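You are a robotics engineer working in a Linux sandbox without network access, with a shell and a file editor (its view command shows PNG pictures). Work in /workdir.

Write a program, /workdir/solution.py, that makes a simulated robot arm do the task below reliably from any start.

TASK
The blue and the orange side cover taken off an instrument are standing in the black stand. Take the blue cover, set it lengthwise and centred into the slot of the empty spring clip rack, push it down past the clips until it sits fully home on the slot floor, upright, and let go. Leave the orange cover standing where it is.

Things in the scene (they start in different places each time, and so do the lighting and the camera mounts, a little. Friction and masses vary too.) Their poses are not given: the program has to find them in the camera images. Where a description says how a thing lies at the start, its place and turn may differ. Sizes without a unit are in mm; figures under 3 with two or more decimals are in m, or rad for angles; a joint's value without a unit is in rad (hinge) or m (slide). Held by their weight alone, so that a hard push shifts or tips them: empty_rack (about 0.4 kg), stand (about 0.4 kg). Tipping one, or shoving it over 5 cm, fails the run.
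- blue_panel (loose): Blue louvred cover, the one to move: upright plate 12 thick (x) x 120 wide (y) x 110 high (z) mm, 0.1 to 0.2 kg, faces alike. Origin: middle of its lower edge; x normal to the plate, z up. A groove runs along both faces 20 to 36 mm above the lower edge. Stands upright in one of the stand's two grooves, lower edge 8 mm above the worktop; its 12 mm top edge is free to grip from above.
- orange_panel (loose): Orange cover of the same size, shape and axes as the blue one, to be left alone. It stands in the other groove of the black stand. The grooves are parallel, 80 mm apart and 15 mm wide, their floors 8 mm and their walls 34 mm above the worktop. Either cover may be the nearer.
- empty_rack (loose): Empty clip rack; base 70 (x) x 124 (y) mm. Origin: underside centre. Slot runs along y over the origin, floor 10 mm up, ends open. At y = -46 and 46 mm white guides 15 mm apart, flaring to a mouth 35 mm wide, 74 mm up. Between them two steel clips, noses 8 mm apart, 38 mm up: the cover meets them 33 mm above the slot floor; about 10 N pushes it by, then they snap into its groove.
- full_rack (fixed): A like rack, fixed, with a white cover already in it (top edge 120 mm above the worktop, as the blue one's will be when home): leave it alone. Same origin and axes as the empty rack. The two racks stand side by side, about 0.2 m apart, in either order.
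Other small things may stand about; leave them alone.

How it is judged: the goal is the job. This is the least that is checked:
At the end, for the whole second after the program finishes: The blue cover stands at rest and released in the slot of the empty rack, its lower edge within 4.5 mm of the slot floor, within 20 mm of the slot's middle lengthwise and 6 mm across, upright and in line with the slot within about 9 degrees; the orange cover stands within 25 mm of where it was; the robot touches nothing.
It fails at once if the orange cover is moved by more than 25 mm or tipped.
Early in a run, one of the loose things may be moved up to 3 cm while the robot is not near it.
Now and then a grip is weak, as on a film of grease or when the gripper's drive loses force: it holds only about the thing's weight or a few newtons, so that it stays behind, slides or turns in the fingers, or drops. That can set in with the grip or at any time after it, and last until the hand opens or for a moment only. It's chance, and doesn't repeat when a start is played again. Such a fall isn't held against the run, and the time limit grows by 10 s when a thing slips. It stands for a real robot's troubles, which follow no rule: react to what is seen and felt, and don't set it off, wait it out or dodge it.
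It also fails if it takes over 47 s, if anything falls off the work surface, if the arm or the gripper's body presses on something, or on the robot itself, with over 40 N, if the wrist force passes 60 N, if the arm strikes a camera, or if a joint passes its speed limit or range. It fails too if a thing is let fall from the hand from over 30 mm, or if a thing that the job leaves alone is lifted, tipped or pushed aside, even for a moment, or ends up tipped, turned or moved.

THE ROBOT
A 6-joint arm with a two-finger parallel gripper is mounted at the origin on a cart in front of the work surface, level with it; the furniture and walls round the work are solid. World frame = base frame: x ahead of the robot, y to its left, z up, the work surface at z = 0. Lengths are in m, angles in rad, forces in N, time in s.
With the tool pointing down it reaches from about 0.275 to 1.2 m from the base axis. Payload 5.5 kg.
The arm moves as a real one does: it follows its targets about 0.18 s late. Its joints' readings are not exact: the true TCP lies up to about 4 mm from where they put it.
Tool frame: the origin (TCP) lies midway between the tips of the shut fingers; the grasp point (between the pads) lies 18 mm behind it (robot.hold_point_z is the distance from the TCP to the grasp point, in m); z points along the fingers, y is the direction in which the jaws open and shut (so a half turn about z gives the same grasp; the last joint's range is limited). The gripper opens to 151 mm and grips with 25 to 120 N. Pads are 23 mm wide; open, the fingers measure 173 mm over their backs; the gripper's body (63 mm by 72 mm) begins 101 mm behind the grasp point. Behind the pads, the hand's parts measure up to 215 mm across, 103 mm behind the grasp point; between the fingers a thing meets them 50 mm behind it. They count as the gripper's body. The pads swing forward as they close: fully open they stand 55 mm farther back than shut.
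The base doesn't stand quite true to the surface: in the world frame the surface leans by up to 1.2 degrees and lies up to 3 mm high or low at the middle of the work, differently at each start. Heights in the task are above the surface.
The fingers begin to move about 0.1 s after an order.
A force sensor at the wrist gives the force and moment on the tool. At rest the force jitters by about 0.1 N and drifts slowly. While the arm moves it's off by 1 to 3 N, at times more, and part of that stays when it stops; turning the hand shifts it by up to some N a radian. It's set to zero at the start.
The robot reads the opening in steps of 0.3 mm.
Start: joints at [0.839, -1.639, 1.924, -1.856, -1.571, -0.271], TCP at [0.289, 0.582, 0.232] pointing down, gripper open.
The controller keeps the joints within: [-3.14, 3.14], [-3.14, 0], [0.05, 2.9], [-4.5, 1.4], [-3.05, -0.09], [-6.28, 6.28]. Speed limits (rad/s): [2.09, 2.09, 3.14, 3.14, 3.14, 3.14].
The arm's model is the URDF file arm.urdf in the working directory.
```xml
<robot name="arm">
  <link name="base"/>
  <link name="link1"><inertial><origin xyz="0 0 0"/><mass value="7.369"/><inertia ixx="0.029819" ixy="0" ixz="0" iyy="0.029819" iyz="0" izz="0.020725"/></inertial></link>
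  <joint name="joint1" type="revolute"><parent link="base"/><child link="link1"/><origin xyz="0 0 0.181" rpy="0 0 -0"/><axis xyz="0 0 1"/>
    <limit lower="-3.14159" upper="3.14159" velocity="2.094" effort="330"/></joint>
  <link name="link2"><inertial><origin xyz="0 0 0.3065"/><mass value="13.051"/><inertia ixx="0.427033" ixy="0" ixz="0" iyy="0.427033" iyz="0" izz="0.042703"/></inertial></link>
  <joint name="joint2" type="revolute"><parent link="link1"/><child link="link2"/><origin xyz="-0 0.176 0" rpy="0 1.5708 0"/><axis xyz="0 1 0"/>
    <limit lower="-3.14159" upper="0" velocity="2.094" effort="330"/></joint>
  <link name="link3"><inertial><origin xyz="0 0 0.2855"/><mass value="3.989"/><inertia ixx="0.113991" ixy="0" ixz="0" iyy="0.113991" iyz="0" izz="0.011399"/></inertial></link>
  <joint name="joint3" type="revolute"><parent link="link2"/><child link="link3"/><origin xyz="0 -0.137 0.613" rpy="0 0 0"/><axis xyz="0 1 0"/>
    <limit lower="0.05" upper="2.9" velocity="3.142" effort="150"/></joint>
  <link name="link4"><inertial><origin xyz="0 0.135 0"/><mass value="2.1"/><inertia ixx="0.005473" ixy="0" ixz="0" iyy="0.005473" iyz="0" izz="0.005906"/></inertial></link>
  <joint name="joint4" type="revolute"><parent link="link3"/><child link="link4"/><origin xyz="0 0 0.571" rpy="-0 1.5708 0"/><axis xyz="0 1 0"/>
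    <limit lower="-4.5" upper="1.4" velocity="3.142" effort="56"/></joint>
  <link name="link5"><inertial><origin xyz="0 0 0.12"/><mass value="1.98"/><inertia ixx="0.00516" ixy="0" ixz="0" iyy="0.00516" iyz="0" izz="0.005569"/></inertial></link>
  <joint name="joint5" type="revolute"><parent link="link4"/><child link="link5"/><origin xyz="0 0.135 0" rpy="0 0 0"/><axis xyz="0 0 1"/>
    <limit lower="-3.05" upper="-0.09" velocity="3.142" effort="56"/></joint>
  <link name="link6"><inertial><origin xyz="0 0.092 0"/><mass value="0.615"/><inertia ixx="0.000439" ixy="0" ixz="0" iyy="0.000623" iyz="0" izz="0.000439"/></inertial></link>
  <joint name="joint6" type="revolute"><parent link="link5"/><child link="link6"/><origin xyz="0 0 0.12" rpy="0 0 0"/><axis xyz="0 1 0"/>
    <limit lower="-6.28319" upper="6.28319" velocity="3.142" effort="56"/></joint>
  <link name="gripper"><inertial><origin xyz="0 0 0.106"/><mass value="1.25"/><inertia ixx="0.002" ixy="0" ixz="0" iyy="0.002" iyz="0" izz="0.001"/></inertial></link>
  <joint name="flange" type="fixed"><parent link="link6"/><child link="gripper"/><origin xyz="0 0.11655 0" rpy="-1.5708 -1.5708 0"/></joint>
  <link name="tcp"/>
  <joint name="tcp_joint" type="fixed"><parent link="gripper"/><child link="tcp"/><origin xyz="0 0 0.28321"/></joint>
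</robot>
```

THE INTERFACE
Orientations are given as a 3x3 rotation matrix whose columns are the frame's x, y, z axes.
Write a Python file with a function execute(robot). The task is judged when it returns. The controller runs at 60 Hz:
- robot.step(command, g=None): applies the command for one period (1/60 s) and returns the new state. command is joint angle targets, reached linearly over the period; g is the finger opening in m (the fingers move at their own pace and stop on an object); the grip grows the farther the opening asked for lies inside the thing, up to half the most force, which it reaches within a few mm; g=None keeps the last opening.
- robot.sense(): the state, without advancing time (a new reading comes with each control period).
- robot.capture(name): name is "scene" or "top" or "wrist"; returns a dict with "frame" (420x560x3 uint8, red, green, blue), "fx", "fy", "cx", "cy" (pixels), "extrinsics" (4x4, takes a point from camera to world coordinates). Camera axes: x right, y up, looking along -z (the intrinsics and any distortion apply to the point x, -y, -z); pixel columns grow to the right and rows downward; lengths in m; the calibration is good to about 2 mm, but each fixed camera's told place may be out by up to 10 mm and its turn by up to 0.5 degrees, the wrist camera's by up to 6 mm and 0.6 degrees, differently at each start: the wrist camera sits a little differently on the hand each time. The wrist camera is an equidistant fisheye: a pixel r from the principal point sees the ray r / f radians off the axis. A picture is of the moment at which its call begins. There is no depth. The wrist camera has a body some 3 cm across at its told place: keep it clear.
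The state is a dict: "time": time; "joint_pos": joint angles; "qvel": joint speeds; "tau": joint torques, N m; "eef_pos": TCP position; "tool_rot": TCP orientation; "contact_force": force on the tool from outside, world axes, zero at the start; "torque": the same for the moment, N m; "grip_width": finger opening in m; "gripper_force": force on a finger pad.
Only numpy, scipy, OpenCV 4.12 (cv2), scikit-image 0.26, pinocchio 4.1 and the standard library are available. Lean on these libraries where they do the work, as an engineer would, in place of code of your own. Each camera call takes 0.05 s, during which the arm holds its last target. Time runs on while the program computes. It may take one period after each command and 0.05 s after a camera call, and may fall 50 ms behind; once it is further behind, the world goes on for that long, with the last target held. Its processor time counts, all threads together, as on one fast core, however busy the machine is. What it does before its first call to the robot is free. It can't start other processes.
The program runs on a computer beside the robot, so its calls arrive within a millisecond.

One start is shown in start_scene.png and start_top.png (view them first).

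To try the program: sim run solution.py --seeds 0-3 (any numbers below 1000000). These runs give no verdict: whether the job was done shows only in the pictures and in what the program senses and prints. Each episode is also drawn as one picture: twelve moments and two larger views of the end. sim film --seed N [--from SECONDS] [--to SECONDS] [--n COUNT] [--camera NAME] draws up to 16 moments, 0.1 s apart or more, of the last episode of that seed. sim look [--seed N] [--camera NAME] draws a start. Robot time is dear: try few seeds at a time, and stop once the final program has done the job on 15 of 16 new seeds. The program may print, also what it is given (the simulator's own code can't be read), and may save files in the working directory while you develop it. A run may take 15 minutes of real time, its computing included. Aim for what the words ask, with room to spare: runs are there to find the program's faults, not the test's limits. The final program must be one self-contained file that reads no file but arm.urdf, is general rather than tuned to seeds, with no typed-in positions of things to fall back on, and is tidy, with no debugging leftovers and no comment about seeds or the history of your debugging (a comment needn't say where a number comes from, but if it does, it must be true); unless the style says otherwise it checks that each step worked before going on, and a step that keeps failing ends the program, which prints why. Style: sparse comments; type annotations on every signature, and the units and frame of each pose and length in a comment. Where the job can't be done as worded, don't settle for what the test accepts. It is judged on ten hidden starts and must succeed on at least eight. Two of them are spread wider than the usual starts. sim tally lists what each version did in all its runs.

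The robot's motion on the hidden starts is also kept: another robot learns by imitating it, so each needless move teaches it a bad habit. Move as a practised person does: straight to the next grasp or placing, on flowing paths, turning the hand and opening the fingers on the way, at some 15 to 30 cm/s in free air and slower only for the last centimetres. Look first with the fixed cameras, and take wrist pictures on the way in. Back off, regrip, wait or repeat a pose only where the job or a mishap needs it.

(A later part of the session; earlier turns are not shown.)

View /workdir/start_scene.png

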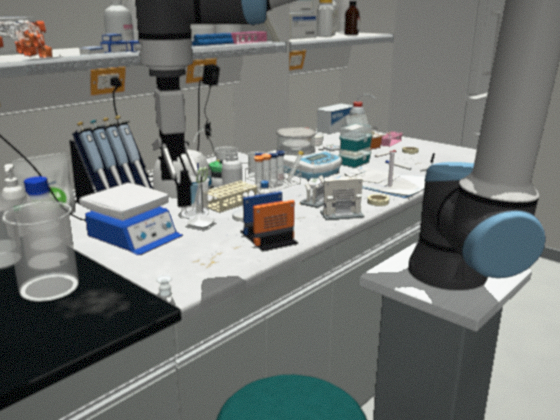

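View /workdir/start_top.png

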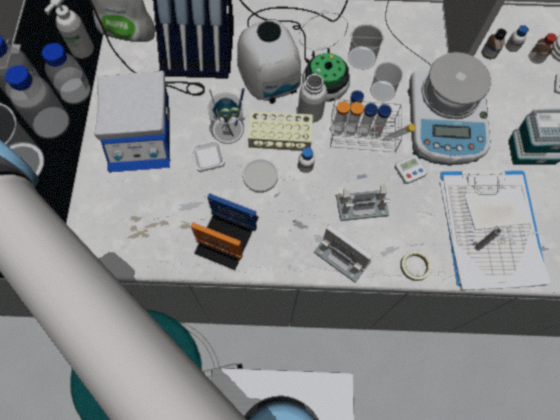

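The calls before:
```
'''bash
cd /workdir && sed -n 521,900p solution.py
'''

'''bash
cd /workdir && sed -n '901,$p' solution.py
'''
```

```text
    rack, plainly = nudged(guess, step), seen - seen.mean(axis=0)
    explained = 1 - np.sum(residual(step) ** 2) / np.sum((plainly * trust(plainly)) ** 2)
    edges = edge_scorer(tints, plain)(plan.draw(RACKS[full], rack, plan.radius))
    return rack, float(np.sqrt(max(explained, 0) * max(edges.item(), 0)))


def find_racks(view: View, pace: Pace) -> tuple[Array, Array] | None:
    """Poses of the empty and the full rack, from the top camera."""
    plan, yaws = Plan(view, (*WORK_CENTRE, RACK_PLANE), WORK_HALF, 0.005), np.radians(np.arange(-90, 90, 10))
    scorer = tint_scorer(*rack_features(plan))
    found = [[fit_rack(view, guess, full, pace) for guess in match_rack(plan, scorer, full, yaws, 4, 0.04, pace)]
             for full in (False, True)]
    pairs = [(a + b, empty, full) for (empty, a), (full, b) in itertools.product(*found)
             if min(a, b) > 0.3 and np.linalg.norm(empty[:2, 3] - full[:2, 3]) > 0.09]
    return max(pairs, key=lambda p: p[0])[1:] if pairs else None


def sight_rack(view: View, guess: Array, reach: float, pace: Pace) -> Array | None:
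    """Pose of the empty rack from the wrist camera, within `reach` (m) of the guess."""
    starts = [guess]
    if reach:
        plan = Plan(view, apply(guess, (0, 0, RACK_PLANE)), (0.08 + reach,) * 2, 0.003)
        yaws = yaw_of(guess) + np.radians(np.arange(-15, 16, 5))
        starts = match_rack(plan, edge_scorer(*rack_features(plan)), False, yaws, 3, 0.012, pace)
    best = (guess, 0.0)
    for start in starts:
        best = max(best, fit_rack(view, start, False, pace), key=lambda f: f[1])
        if best[1] > 0.55:
            break
    return best[0] if best[1] > 0.4 else None


# ---------------------------------------------------------------- the arm

@dataclass
class Stroke:
    """A smooth move of the hand; strokes that overlap add up."""
    shift: Array  # m, world
    tilt: Array  # rad, world: rotation vector, applied before the spin
    spin: float  # rad about world z
    start: float
    duration: float

    def share(self, now: float) -> float:
        """Progress from 0 to 1: cosine speed ramps with a steady part between."""
        u = min(max((now - self.start) / self.duration, 0.0), 1.0)
        ramp = min(RAMP / self.duration, 0.5)
        edge = min(u, 1 - u)
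        done = (edge - ramp / np.pi * np.sin(np.pi * edge / ramp)) / 2 if edge < ramp else edge - ramp / 2
        return done / (1 - ramp) if u < 0.5 else 1 - done / (1 - ramp)


class Arm:
    """Follows overlapping strokes of the TCP and takes pictures on the way."""

    def __init__(self, robot: Any, model: pin.Model) -> None:
        self.robot, self.model, self.data = robot, model, model.createData()
        self.tcp = model.getFrameId("tcp")
        self.state = robot.sense()
        self.joints = np.array(self.state["joint_pos"])
        self.opening: float | None = None
        self.wrist_fix = np.eye(4)  # camera frame
        self.origin = self.hand
        self.strokes: list[Stroke] = []
        self.aimed = self.now  # s: the moment of the plan that the last target stood for
        self.watch: Pace = lambda: None  # called after every step
        self.clock = time.process_time()

    @property
    def now(self) -> float:
        return self.state["time"]

    @property
    def hand(self) -> Array:
        """Measured TCP pose."""
        out = pose(self.state["eef_pos"])
        out[:3, :3] = self.state["tool_rot"]
        return out

    @property
    def goal(self) -> Array:
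        """TCP pose at the end of all strokes."""
        return self.planned(np.inf)

    @property
    def end(self) -> float:
        return max([self.now] + [s.start + s.duration for s in self.strokes])

    def planned(self, when: float) -> Array:
        out = self.origin.copy()
        for stroke in self.strokes:
            share = stroke.share(when)
            out[:3, 3] += share * stroke.shift
            out[:3, :3] = pin.exp3(share * stroke.spin * np.eye(3)[2]) @ pin.exp3(share * stroke.tilt) @ out[:3, :3]
        return out

    def solve(self, target: Array) -> Array:
        """Joint angles near the last ones that put the TCP at a pose."""
        joints = self.joints
        for _ in range(3):
            jacobian = pin.computeFrameJacobian(self.model, self.data, joints, self.tcp, pin.LOCAL_WORLD_ALIGNED)
            at = pin.updateFramePlacement(self.model, self.data, self.tcp)
            error = np.append(target[:3, 3] - at.translation, pin.log3(target[:3, :3] @ at.rotation.T))
            joints = joints + np.linalg.solve(jacobian.T @ jacobian + 1e-6 * np.eye(6), jacobian.T @ error)
        return joints

    def move(self, goal: Array, start: float = 0.0, duration: float = 0.0, speed: float = SPEED) -> float:
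        """Add a stroke that takes the plan's end to a TCP pose; returns the time at which it ends.

        It begins at `start` or now, whichever is later, and takes at least `duration`.
        """
        last = self.goal
        shift = goal[:3, 3] - last[:3, 3]
        spin = (yaw_of(goal) - yaw_of(last) + np.pi) % (2 * np.pi) - np.pi
        tilt = pin.log3(pin.exp3(np.array([0, 0, -spin])) @ goal[:3, :3] @ last[:3, :3].T)
        steady = max(np.linalg.norm(shift) / speed, abs(spin) / SPIN_SPEED + np.linalg.norm(tilt) / TILT_SPEED)
        duration = max(steady + RAMP if steady > RAMP else 2 * np.sqrt(steady * RAMP), duration, 0.25)
        start = max(start, self.now)
        self.strokes.append(Stroke(shift, tilt, spin, start, duration))
        return start + duration

    def halt(self, coast: float = 0.0) -> None:
        """Drop the plan and stop; `coast` is the share of its lag that the arm may still make up."""
        self.origin = pin.SE3.Interpolate(pin.SE3(self.hand), pin.SE3(self.planned(self.now)), coast).homogeneous
        self.strokes = []

    def step(self, lead: float = 0.0) -> None:
        when = self.now + PERIOD + lead
        change = self.solve(self.planned(when)) - self.joints
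        allowed = 0.8 * self.model.velocityLimit * max(when - self.aimed, PERIOD)
        self.joints, self.aimed = self.joints + change / max(1.0, np.abs(change / allowed).max()), when
        if np.minimum(self.joints - self.model.lowerPositionLimit, self.model.upperPositionLimit - self.joints).min() < 0.02:
            raise Failure("the next move is out of the arm's range")
        self.state = self.robot.step(self.joints, self.opening)
        self.clock = time.process_time()
        self.watch()

    def pace(self) -> None:
        if time.process_time() - self.clock > 0.6 * PERIOD:
            self.step()

    def run(self, until: float) -> None:
        while self.now < until:
            self.step()

    def look(self, name: str = "wrist") -> View:
        self.step(CAPTURE_TIME / 2)  # the target stands still during the capture
        hand = self.hand
        shot = self.robot.capture(name)
        self.state = self.robot.sense()
        self.clock = time.process_time()
        camera = shot["extrinsics"] @ self.wrist_fix if name == "wrist" else np.array(shot["extrinsics"])
        return View(balanced(shot["frame"]), np.array([shot["fx"], shot["fy"]]),
                    np.array([shot["cx"], shot["cy"]]), camera, name == "wrist", hand)


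# ---------------------------------------------------------------- grips

def setback(opening: float) -> float:
    """How far the fingertips stand behind the TCP (m, tool z) at an opening (m)."""
    return LINK - np.sqrt(LINK ** 2 - opening ** 2 / 4)


@dataclass
class Grip:
    """A way to hold the cover."""
    hand: Array  # TCP pose in the cover frame
    width: float  # m between the pads when holding
    opening: float  # m between the pads when coming and going
    seat: tuple[float, ...]  # spread (see fit_outline) of the cover's pose once the fingers have shut
    slip: tuple[float, ...]  # spread of the ways in which it can slip between them
    placing: bool = True  # whether the cover can go into the rack held so


def face_grip(slant: float) -> Grip:
    """Pads on the two faces, the hand slanted (rad) from above the top edge towards an end."""
    corner = (HIGH * np.cos(slant) + WIDE * np.sin(slant)) / 2
    down = np.array([[0, 1, 0, 0], [1, 0, 0, 0], [0, 0, -1, corner - GRIP_DEPTH], [0, 0, 0, 1]])
    return Grip(pose((0, 0, HIGH / 2), (-slant, 0, 0)) @ down, THICK, 0.036,
                (0.003, 0.004, 0.001, 0.01, 0, 0.005), (0, 0.01, 0.02, 0.2, 0, 0))


def edge_grip(slant: float) -> Grip:
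    """Pads on the two ends, the hand slanted (rad) from above the top edge towards the +x face.

    The pads stop just short of the -x face, on which the cover may be lying.
    """
    tip = pose((TIP_GAP - THICK / 2 + PAD_HALF * np.cos(slant), 0, 0.7 * HIGH), (0, slant, 0))
    return Grip(tip @ pose((0, 0, -setback(WIDE)), (np.pi, 0, 0)), WIDE, WIDE + 0.018,
                (0.004, 0.003, 0.004, 0, 0.08, 0.01), (0.01, 0, 0.02, 0, 0.3, 0))


def flat_grip(quarters: int) -> Grip:
    """Straight down on the middle of a cover lying +x face up; for turning it, not for placing it."""
    width = HIGH if quarters % 2 else WIDE
    tip = pose((TIP_GAP - THICK / 2, 0, HIGH / 2), (0, np.pi / 2, 0)) @ pose(turn=(0, 0, quarters * np.pi / 2))
    return Grip(tip @ pose((0, 0, -setback(width)), (np.pi, 0, 0)), width, width + 0.018,
                (0, 0.003, 0.003, 0.01, 0, 0), (0.01, 0, 0, 0, 0, 0), placing=False)


def hand_balls(hand: Array, opening: float) -> tuple[Array, Array]:
    """Centres (m, world) and radii (m) of balls round the fingers, body, camera and, last, the wrist."""
    back = setback(opening)
    balls = [(0, side * (opening / 2 + out), -back - behind, radius) for side in (-1, 1)
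             for out, behind, radius in ((0.005, 0.012, 0.008), (0.02, 0.06, 0.022))]
    balls += [(0, 0, -0.15, 0.045), (0, 0, -0.25, 0.05), (0.086, -0.025, -0.224, 0.025), (0, 0, -0.4, 0.07)]
    return apply(hand, np.array(balls)[:, :3]), np.array(balls)[:, 3]


def clearance(centres: Array, radii: Array | float, boxes: list[tuple[Array, Array]]) -> float:
    """Least gap (m) between balls (m, world) and boxes, each given by a pose and corners (m, own frame)."""
    gaps = []
    for frame, corners in boxes:
        local = apply(np.linalg.inv(frame), centres)
        nearest = np.clip(local, corners.min(axis=0), corners.max(axis=0))
        gaps.append((np.linalg.norm(local - nearest, axis=1) - radii).min())
    return float(min(gaps))


STAND_BOX = np.array([[-STAND_PITCH - 0.03, -0.052, -STAND_FLOOR], [0.03, 0.052, STAND_WALL - STAND_FLOOR]])  # orange's frame
RACK_BOX = np.array([[-0.024, -0.054, 0], [0.024, 0.054, MOUTH]])


# ---------------------------------------------------------------- the job

class Job:
    """What is known of the scene, and the steps of the work."""

    def __init__(self, arm: Arm) -> None:
        self.arm = arm
        self.cover = self.orange = self.rack = self.full_rack = np.eye(4)  # the cover's: where it last rested
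        self.ground = 0.0  # m, world z of the worktop
        self.disturbed = False  # whether the resting cover may lean or lie any way
        self.along = np.array([0.0, 1.0, 0.0])  # world: the way the cover's y is to point in the slot
        self.grip = face_grip(0.0)
        self.held: Array | None = None  # the cover's pose in the tool frame
        self.outline_bias = np.eye(4)  # cover frame: how far a fit for slip lies from `held` without any
        self.calm = np.zeros(3)  # N, world: the force reading without contact
        self.limit: Callable[[], float] = lambda: BUMP
        arm.watch = self.watch

    def run(self) -> None:
        self.survey()
        reason = None
        for _ in range(ATTEMPTS):
            try:
                if reason:
                    self.recover()
                if self.held is None:
                    self.take()
                if self.in_rack():
                    self.straighten()
                else:
                    self.carry()
                self.press()
                self.let_go()
                self.inspect()
                return
            except Mishap as mishap:
                reason = str(mishap)
                print(f"{self.arm.now:.1f} s: {reason}")
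        raise Failure(f"gave up after {ATTEMPTS} attempts; the last time {reason}")

    # ------------------------------------------------------------ sensing

    def watch(self) -> None:
        state = self.arm.state
        if self.held is not None and state["grip_width"] < self.grip.width - 0.007:
            self.cover, self.held = self.carried(), None
            raise Mishap("the cover has left the hand")
        load = state["contact_force"] - self.calm
        if np.linalg.norm(load) > self.limit():
            raise Contact(f"met {np.linalg.norm(load):.0f} N of resistance")
        self.calm += 0.02 * load * (np.linalg.norm(load) < 4)

    def expect(self, force: float) -> None:
        """Take any load above this (N) as a contact."""
        self.limit = lambda: force

    def carried(self) -> Array:
        """Pose of the held cover."""
        return self.arm.hand @ self.held

    def slot(self, height: float = 0.0) -> Array:
        """Pose of the cover in line with the slot, at a height (m) above its floor."""
        return raised(facing(self.rack, self.along), SLOT_FLOOR + height)

    def in_rack(self) -> bool:
        """Whether the held cover stands between the guides, on the clips or lower."""
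        cover = np.linalg.inv(self.slot()) @ self.carried()
        x, y, z = cover[:3, 3]
        return abs(x) < 0.012 and abs(y) < 0.045 and z < CLIP_MEET - SLOT_FLOOR + 0.009 and cover[2, 2] > 0.85

    def above_rest(self) -> bool:
        """Whether the hand is still straight above where it took the cover."""
        return bool(np.linalg.norm(self.arm.hand[:2, 3] - (self.cover @ self.grip.hand)[:2, 3]) < 0.008)

    def held_outline(self, view: View, cover: Array) -> Array:
        """Rays (world) along the outline of the held cover, near a pose."""
        rays = cover_outline(view, cover, 20)
        return rays[view.clear_of_hand(rays)] if self.grip.width == THICK else rays

    def note_hold(self, view: View) -> None:
        """Measure the cover's pose in the fingers that have just shut on it."""
        cover = view.hand @ np.linalg.inv(self.grip.hand)
        rays = self.held_outline(view, cover)
        cover = fit_outline(view, rays, cover, self.grip.seat, self.arm.pace)
        self.outline_bias = np.linalg.inv(cover) @ fit_outline(view, rays, cover, self.grip.slip, self.arm.pace)
        self.held = np.linalg.inv(view.hand) @ cover

    def slipped(self, view: View) -> bool:
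        """Whether the cover has moved between the fingers; if so, its new pose is kept."""
        before = cover = view.hand @ self.held @ self.outline_bias
        for _ in range(2):
            rays = self.held_outline(view, cover)
            cover = fit_outline(view, rays, cover, self.grip.slip, self.arm.pace)
            distance, angle = difference(before, cover)
            if distance < 0.007 and angle < 0.1:
                return False
        if agreement(view, rays, cover) < max(0.4, agreement(view, rays, before) + 0.15):
            return False
        self.held = np.linalg.inv(view.hand) @ cover @ np.linalg.inv(self.outline_bias)
        return True

    # ------------------------------------------------------------ steps

    def survey(self) -> None:
        """Find everything with the fixed cameras, the racks while already under way."""
        arm = self.arm
        top = arm.look("top")
        arm.wrist_fix = calibrate_wrist(arm.look(), arm.state["grip_width"])
        covers = find_covers(top, arm.pace) or find_covers(arm.look("scene"), arm.pace)
        if covers is None:
            raise Failure("the two covers are not to be seen in the stand")
        self.cover, self.orange = facing(covers[0], np.array([0, 1, 0])), covers[1]
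        self.along = self.cover[:3, 1]
        self.travel(self.standoff())
        racks = find_racks(top, arm.pace) or find_racks(arm.look("top"), arm.pace)
        if racks is None:
            raise Failure("the two racks are not to be seen")
        self.rack, self.full_rack = racks

    def standoff(self) -> Array:
        """TCP pose from which the hand looks at the resting cover and goes straight in."""
        return self.cover @ self.grip.hand @ pose((0, 0, -GRIP_DEPTH - 0.07))

    def travel(self, goal: Array) -> None:
        """Start the empty hand towards a TCP pose, over everything in between."""
        arm = self.arm
        arm.opening = self.grip.opening
        start, here = arm.now, arm.goal
        if np.linalg.norm(goal[:2, 3] - here[:2, 3]) > 0.03 or difference(goal, here)[1] > 0.3:
            if here[2, 3] < SAFE_HEIGHT:
                start = (start + arm.move(raised(here, SAFE_HEIGHT - here[2, 3]))) / 2
            start = arm.move(raised(goal, max(SAFE_HEIGHT - goal[2, 3], 0)), start) - 0.4
        if difference(goal, arm.goal)[0] > 0.001:
            arm.move(goal, start)

    def take(self) -> None:
        """Go in to the resting cover, steering by the wrist camera, and grip it."""
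        arm = self.arm
        distance, angle = difference(arm.goal, self.entry())
        if distance > GRIP_DEPTH + 0.01 or angle > 0.5:
            self.go_in()
        else:
            arm.move(self.entry(), speed=0.15)
        arm.run(arm.end)
        if self.lying():
            self.feel_worktop()
        self.expect(45)  # the pads swing forward as they shut
        if self.grip.width != THICK:  # wide pads swing fast, and would jolt the cover into the worktop
            for extra in np.arange(0.01, -0.005, -0.02 * PERIOD):
                arm.opening = self.grip.width + extra
                arm.step()
        arm.opening = self.grip.width - 0.012
        deadline = arm.now + 1.0
        while arm.state["grip_width"] > self.grip.width + 0.001 and arm.now < deadline:
            arm.step()
        arm.run(arm.now + 0.07)
        view = arm.look()
```

```text
        if abs(arm.state["grip_width"] - self.grip.width) > 0.005:
            raise Mishap("the fingers did not shut on the cover")
        self.note_hold(view)

    def go_in(self) -> None:
        arm = self.arm
        self.expect(BUMP)
        if difference(arm.goal, self.standoff())[0] > 0.005:
            self.travel(self.standoff())
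        arm.run(arm.end - 0.25)
        if abs(arm.state["grip_width"] - self.grip.opening) > 0.02 and arm.state["gripper_force"] > 5:
            raise Failure("something is between the fingers")
        rough = self.cover
        tilt, speed = (0.08, 0.08) if self.disturbed else (0.01, 0.22)
        self.cover = self.sighted(sight_cover(arm.look(), rough, 0.055, tilt, arm.pace), "cover")
        if not self.ground:
            self.learn_offset(rough)
        steered = arm.move(self.standoff(), duration=0.45)
        arm.move(self.entry(), steered - 0.45, speed=speed)
        arm.run(steered - 0.15)
        self.cover = self.sighted(sight_cover(arm.look(), self.cover, 0.035, tilt, arm.pace), "cover")
        if difference(self.entry(), arm.goal)[0] > 0.008:
            arm.halt(0.5)
            arm.run(arm.move(self.standoff()) - 0.3)
        arm.move(self.entry(), speed=speed)

    @staticmethod
    def sighted(found: Array | None, name: str) -> Array:
        if found is None:
            raise Mishap(f"the wrist camera does not see the {name}")
        return found

    def learn_offset(self, rough: Array) -> None:
        """Correct what the fixed camera saw by its error on the cover, first seen at the pose `rough`."""
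        error = self.cover[:3, 3] - rough[:3, 3]
        self.ground = self.cover[2, 3] - STAND_FLOOR
        self.orange = pose(error) @ self.orange
        error[:2] *= min(1.0, 0.02 / (np.linalg.norm(error[:2]) + 1e-9))  # any more means the stand was moved
        self.rack, self.full_rack = pose(error) @ self.rack, pose(error) @ self.full_rack

    def lying(self) -> bool:
        """Whether the cover is to be taken lying flat."""
        return self.grip.width != THICK and abs(self.cover[2, 0]) > 0.97

    def open_gap(self) -> float:
        """Room (m) under the still open fingertips when the hand is in place on a lying cover."""
        swing = setback(self.grip.opening) - setback(self.grip.width)
        return TIP_GAP - swing * (self.cover @ self.grip.hand)[2, 2]

    def entry(self) -> Array:
        """TCP pose to which the hand goes in by sight."""
        return raised(self.cover @ self.grip.hand, 0.012 - self.open_gap() if self.lying() else 0.0)

    def feel_worktop(self) -> None:
        """Set the grip's height on a lying cover by touching the worktop with the open fingers."""
        arm = self.arm
        arm.run(arm.now + LAG)
        self.calm = np.array(arm.state["contact_force"])
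        self.expect(4)
        rise = 0.0
        try:
            arm.run(arm.move(raised(arm.goal, -0.018), speed=0.006) + LAG)
        except Contact:
            rise = arm.hand[2, 3] + self.open_gap() - (self.cover @ self.grip.hand)[2, 3]
        self.cover = raised(self.cover, rise)
        self.expect(np.inf)
        arm.halt()
        arm.run(arm.move(self.cover @ self.grip.hand) + LAG)

    def over_slot(self, height: float) -> Array:
        """TCP pose that holds the cover in line with the slot, at a height (m) above its floor."""
        return self.slot(height) @ np.linalg.inv(self.held)

    def carry(self) -> None:
        """Lift the cover, take it over the rack and start it down into the mouth."""
        arm = self.arm
        begin = arm.now
        lifted = arm.move(raised(arm.goal, max(self.over_slot(CARRY_HEIGHT)[2, 3] - arm.goal[2, 3], 0)))
        arm.run(begin + 0.42 * (lifted - begin))
        self.expect(BUMP)
        weak = arm.state["gripper_force"] < WEAK_GRIP
        if (self.slipped(arm.look()) or weak) and self.above_rest():
            raise Mishap("the grip does not hold the cover")
        arrival = arm.move(self.over_slot(CARRY_HEIGHT), begin + (0.55 if self.grip.width == THICK else 0.75) * (lifted - begin))
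        while arm.now < arrival - 1.1:
            arm.run(arm.now + 0.5)
            if self.slipped(arm.look()):
                arm.move(self.over_slot(CARRY_HEIGHT))
        arm.run(arrival - 0.2)
        self.aim()

    def aim(self) -> None:
        """Steer the cover from above the rack down to the clips."""
        arm = self.arm
        for sidestep in (0.045, -0.12, None):
            view = arm.look()
            rack = sight_rack(view, self.rack, 0.055, arm.pace)
            if rack is not None:
                break
            if sidestep is None:
                raise Failure("the wrist camera does not see the empty rack")
            arm.run(arm.move(arm.goal @ pose((0, sidestep, 0))))  # the cover may be hiding it
        self.rack = rack
        self.slipped(view)
        steered = arm.move(self.over_slot(CARRY_HEIGHT), duration=0.45)
        arm.move(self.over_slot(0.045), steered - 0.4, speed=0.16)
        arm.run(steered - 0.15)
        view = arm.look()
        self.rack = self.sighted(sight_rack(view, self.rack, 0, arm.pace), "rack")
        self.slipped(view)
        if difference(self.over_slot(0.045), arm.goal)[0] > 0.008:
            arm.halt(0.5)
            arm.run(arm.move(self.over_slot(CARRY_HEIGHT - 0.02)) - 0.3)
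        arm.move(self.over_slot(0.045), speed=0.16)

    def straighten(self) -> None:
        """Right and centre a cover that was gripped standing in the rack."""
        self.along = self.carried()[:3, 1]
        self.expect(25)
        self.arm.move(self.over_slot(self.carried()[2, 3] - self.slot()[2, 3]), speed=0.05)

    def press(self) -> None:
        """Push the cover past the clips until it meets the slot floor."""
        arm = self.arm

        def height() -> float:
            return self.carried()[2, 3] - self.slot()[2, 3]

        near, beyond = 0.011, min(-0.022, height() - 0.012)  # m above the slot floor as seen
        start = arm.end - 0.4
        if (arm.goal @ self.held)[2, 3] > self.slot(near)[2, 3]:
            start = arm.move(self.over_slot(near), start, speed=0.055) - 0.6
        end = arm.move(self.over_slot(beyond), start, speed=0.017) + LAG
        self.limit = lambda: 9 if height() > 0.046 else 30 if height() > 0.016 else 17
        try:
            while arm.now < end:
                arm.run(arm.now + 0.2)
                if height() < 0.06 and self.slipped(arm.look()):
                    raise Mishap("the cover slides in the fingers")
        except Contact:
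            if height() > 0.016:
                raise Mishap(f"the cover is caught {height() * 1000:.0f} mm above the slot floor") from None
        else:
            raise Mishap("the cover does not meet the slot floor")
        self.expect(45)
        arm.halt()
        if self.slipped(arm.look()) and height() > 0.008:
            raise Mishap("the cover slides in the fingers")

    def let_go(self) -> None:
        arm = self.arm
        if self.held is not None:
            self.cover, self.held = self.carried(), None
        self.expect(45)
        arm.opening = self.grip.opening
        deadline = arm.now + 1.2
        while arm.state["grip_width"] < self.grip.width + 0.008:
            if arm.now > deadline:
                raise Failure("the fingers do not open")
            arm.step()
        self.calm = np.array(arm.state["contact_force"])
        self.expect(BUMP)

    def withdraw(self) -> None:
        """Draw the open fingers straight back, clear of the cover."""
        self.arm.run(self.arm.move(self.arm.goal @ pose((0, 0, -GRIP_DEPTH - 0.04))) - 0.05)

    def inspect(self) -> None:
        """Withdraw the hand and see that the cover is home."""
        arm = self.arm
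        self.withdraw()
        view = arm.look()
        self.cover = self.sighted(sight_cover(view, self.cover, 0.02, 0.03, arm.pace), "cover")
        rack = sight_rack(view, self.rack, 0, arm.pace)
        self.rack = self.rack if rack is None else rack
        seated = np.linalg.inv(self.slot()) @ self.cover
        x, y, z = seated[:3, 3] * 1000
        if abs(x) > 6 or abs(y) > 12 or z > 12 or seated[2, 2] < 0.99:
            raise Mishap(f"the cover is not home: {x:.0f} mm across, {y:.0f} mm along, {z:.0f} mm up")
        arm.run(arm.end + LAG)
        print(f"{arm.now:.1f} s: the cover is home ({x:.1f} mm across, {y:.1f} mm along, {z:.1f} mm up, as seen)")

    # ------------------------------------------------------------ putting things right

    def stop(self) -> None:
        """Come to rest, giving way to any load."""
        arm = self.arm
        load = arm.state["contact_force"] - self.calm
        pressing = np.linalg.norm(load) > BUMP
        self.expect(np.inf)
        arm.halt(0.0 if pressing else 0.3)
        if pressing:
            arm.origin[:3, 3] += 0.005 * load / np.linalg.norm(load)
        arm.run(arm.now + LAG)

    def recover(self) -> None:
        """Get to where the work can go on: the cover held free, or resting and located."""
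        arm = self.arm
        self.stop()
        if self.held is not None and not self.grip.placing:
            self.lower()
        if self.held is not None:
            self.slipped(arm.look())
            if self.in_rack():
                self.let_go()
                self.disturbed = True
                if self.grip.width == WIDE:
                    self.withdraw()
                    self.plan_grip()
            elif self.above_rest():
                self.lower()
            return
        self.let_go()
        if arm.goal[2, 3] < self.ground + HIGH + 0.03:
            self.withdraw()
        self.find_again()
        self.plan_grip()

    def lower(self) -> None:
        """Lower the cover to the height at which it rested, and open the fingers."""
        arm = self.arm
        resting = self.cover
        drop = (arm.goal @ self.held)[2, 3] - resting[2, 3]
        if drop > 0.006:
            self.expect(7)
            try:
                arm.run(arm.move(raised(arm.goal, 0.002 - drop), speed=0.04) + LAG)
            except Contact:
                arm.halt()
        self.let_go()
        self.cover = resting

    def find_again(self) -> None:
        """Look for the cover round where it was last, from one viewpoint after another."""
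        arm = self.arm
        near = np.append(apply(self.cover, (0, 0, HIGH / 2))[:2], self.ground)
        upright = pose((*near[:2], 0.24), (0, 0, yaw_of(arm.hand) - np.pi)) @ pose(turn=(np.pi, 0, 0))
        best = (self.cover, 0.0)
        for shift in (None, -0.08, -0.2, 0.08):  # m along tool x
            if shift is not None:
                self.travel(upright @ pose((shift, 0, 0)))
            arm.run(arm.end + LAG)
            best = max(best, search_cover(arm.look(), near, 0.2, arm.pace), key=lambda f: f[1])
            if best[1] > 0.8:
                break
        if best[1] < 0.65:
            raise Failure("the blue cover is not to be found")
        self.cover, self.disturbed = best[0], True

    def room(self, hand: Array, opening: float, placing: bool = False) -> float:
        """Least gap (m) round the hand at a TCP pose and on its way there."""
        floor = min(self.ground, apply(self.cover, plate(0, HIGH))[:, 2].min()) - 0.005
        boxes = [(self.orange, plate(0, HIGH)), (self.orange, STAND_BOX),
                 (self.full_rack, plate(0, SLOT_FLOOR + HIGH)), (self.full_rack, RACK_BOX),
                 (pose((0, 0, floor)), np.array([[-2, -2, -1], [2, 2, 0]]))]
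        boxes += [] if placing else [(self.rack, RACK_BOX)]
        self.arm.pace()
        return min(clearance(*hand_balls(hand @ pose((0, 0, -back)), opening), boxes) for back in np.arange(0, 0.12, 0.015))

    def best_grip(self, resting: Array) -> tuple[Array, Grip, Array] | None:
        """For a cover at a pose: that pose or its half turn, the grip, and the way round in the slot."""
        grips = [(face_grip(0.0), 0.0), (face_grip(0.8), 0.02)]
        grips += [(edge_grip(slant), 0.02 + 0.01 * abs(slant - 0.7)) for slant in (0.5, 0.65, 0.8, 0.95, 1.1)]
        options = []
        for (grip, cost), turn, way in itertools.product(grips, (0, np.pi), (1, -1)):
            cover, along = resting @ pose(turn=(0, 0, turn)), way * self.rack[:3, 1]
            taking, placing = cover @ grip.hand, raised(facing(self.rack, along), SLOT_FLOOR) @ grip.hand
            wrists = [np.linalg.norm(apply(hand, (0, 0, -0.4))[:2]) for hand in (taking, placing)]
            if taking[2, 2] > -0.45 or min(wrists) < 0.32:
                continue
            room = min(self.room(taking, grip.opening), self.room(placing, grip.opening, placing=True))
            cost += 0.01 * taking[2, 2] - 2 * min(room, 0.015)
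            cost += 0.003 * (difference(self.arm.goal, taking)[1] + difference(taking, placing)[1])
            for hand in (taking, placing):  # the bench beyond the racks has not been surveyed: keep out, or high
                centres = hand_balls(hand, grip.opening)[0]
                cost += 0.1 * np.maximum(centres[:, 0] - WORK_CENTRE[0] - 0.12, 0) @ (centres[:, 2] < 0.25)
            if room > -0.005:
                options.append((cost, cover, grip, along))
        return min(options, key=lambda o: o[0])[1:] if options else None

    def plan_grip(self) -> None:
        """Choose how to take the resting cover, turning it first if that is the only way."""
        choice = self.best_grip(self.cover)
        if choice is None and abs(self.cover[2, 0]) > 0.9:
            self.turn_round(self.plan_turn())
            choice = self.best_grip(self.cover)
        if choice is None:
            raise Failure("the cover lies where the hand cannot take it")
        self.cover, self.grip, self.along = choice

    def plan_turn(self) -> float:
        """Choose a flat grip and a turn (rad, about world z) after which the lying cover can be taken."""
        if self.cover[2, 0] < 0:
            self.cover = self.cover @ pose(turn=(0, 0, np.pi))
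        grips = sorted(map(flat_grip, range(4)), key=lambda g: difference(self.arm.goal, self.cover @ g.hand)[1])
        for angle in np.copysign(1, self.arm.joints[5]) * np.array([np.pi / 2, -np.pi / 2, 3.1]):
            turned = spun(self.cover @ pose((0, 0, HIGH / 2)), angle) @ pose((0, 0, -HIGH / 2))
            free = [g for g in grips if min(self.room(c @ g.hand, g.opening) for c in (self.cover, turned)) > -0.005]
            if free and self.best_grip(turned):
                self.grip = free[0]
                return angle
        raise Failure("the cover lies where the hand cannot take it")

    def turn_round(self, angle: float) -> None:
        """Lift the lying cover, turn it (rad, about world z) and lay it down in the same place."""
        arm = self.arm
        self.take()
        arm.run(arm.move(raised(arm.goal, CARRY_HEIGHT)) - 0.4)
        self.expect(BUMP)
        above = spun(arm.goal, angle)
        self.cover = raised(above, -CARRY_HEIGHT) @ self.held
        turned = arm.move(above)
        arm.run(arm.move(raised(above, 0.015 - CARRY_HEIGHT), turned - 0.3) - 0.3)
        self.lower()
        self.withdraw()


def execute(robot: Any) -> None:
    model = pin.buildModelFromUrdf("arm.urdf")
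    arm = Arm(robot, model)
    try:
        Job(arm).run()
    except (Failure, Mishap) as reason:
        robot.step(arm.state["joint_pos"])
        print(f"stopped: {reason}")
```

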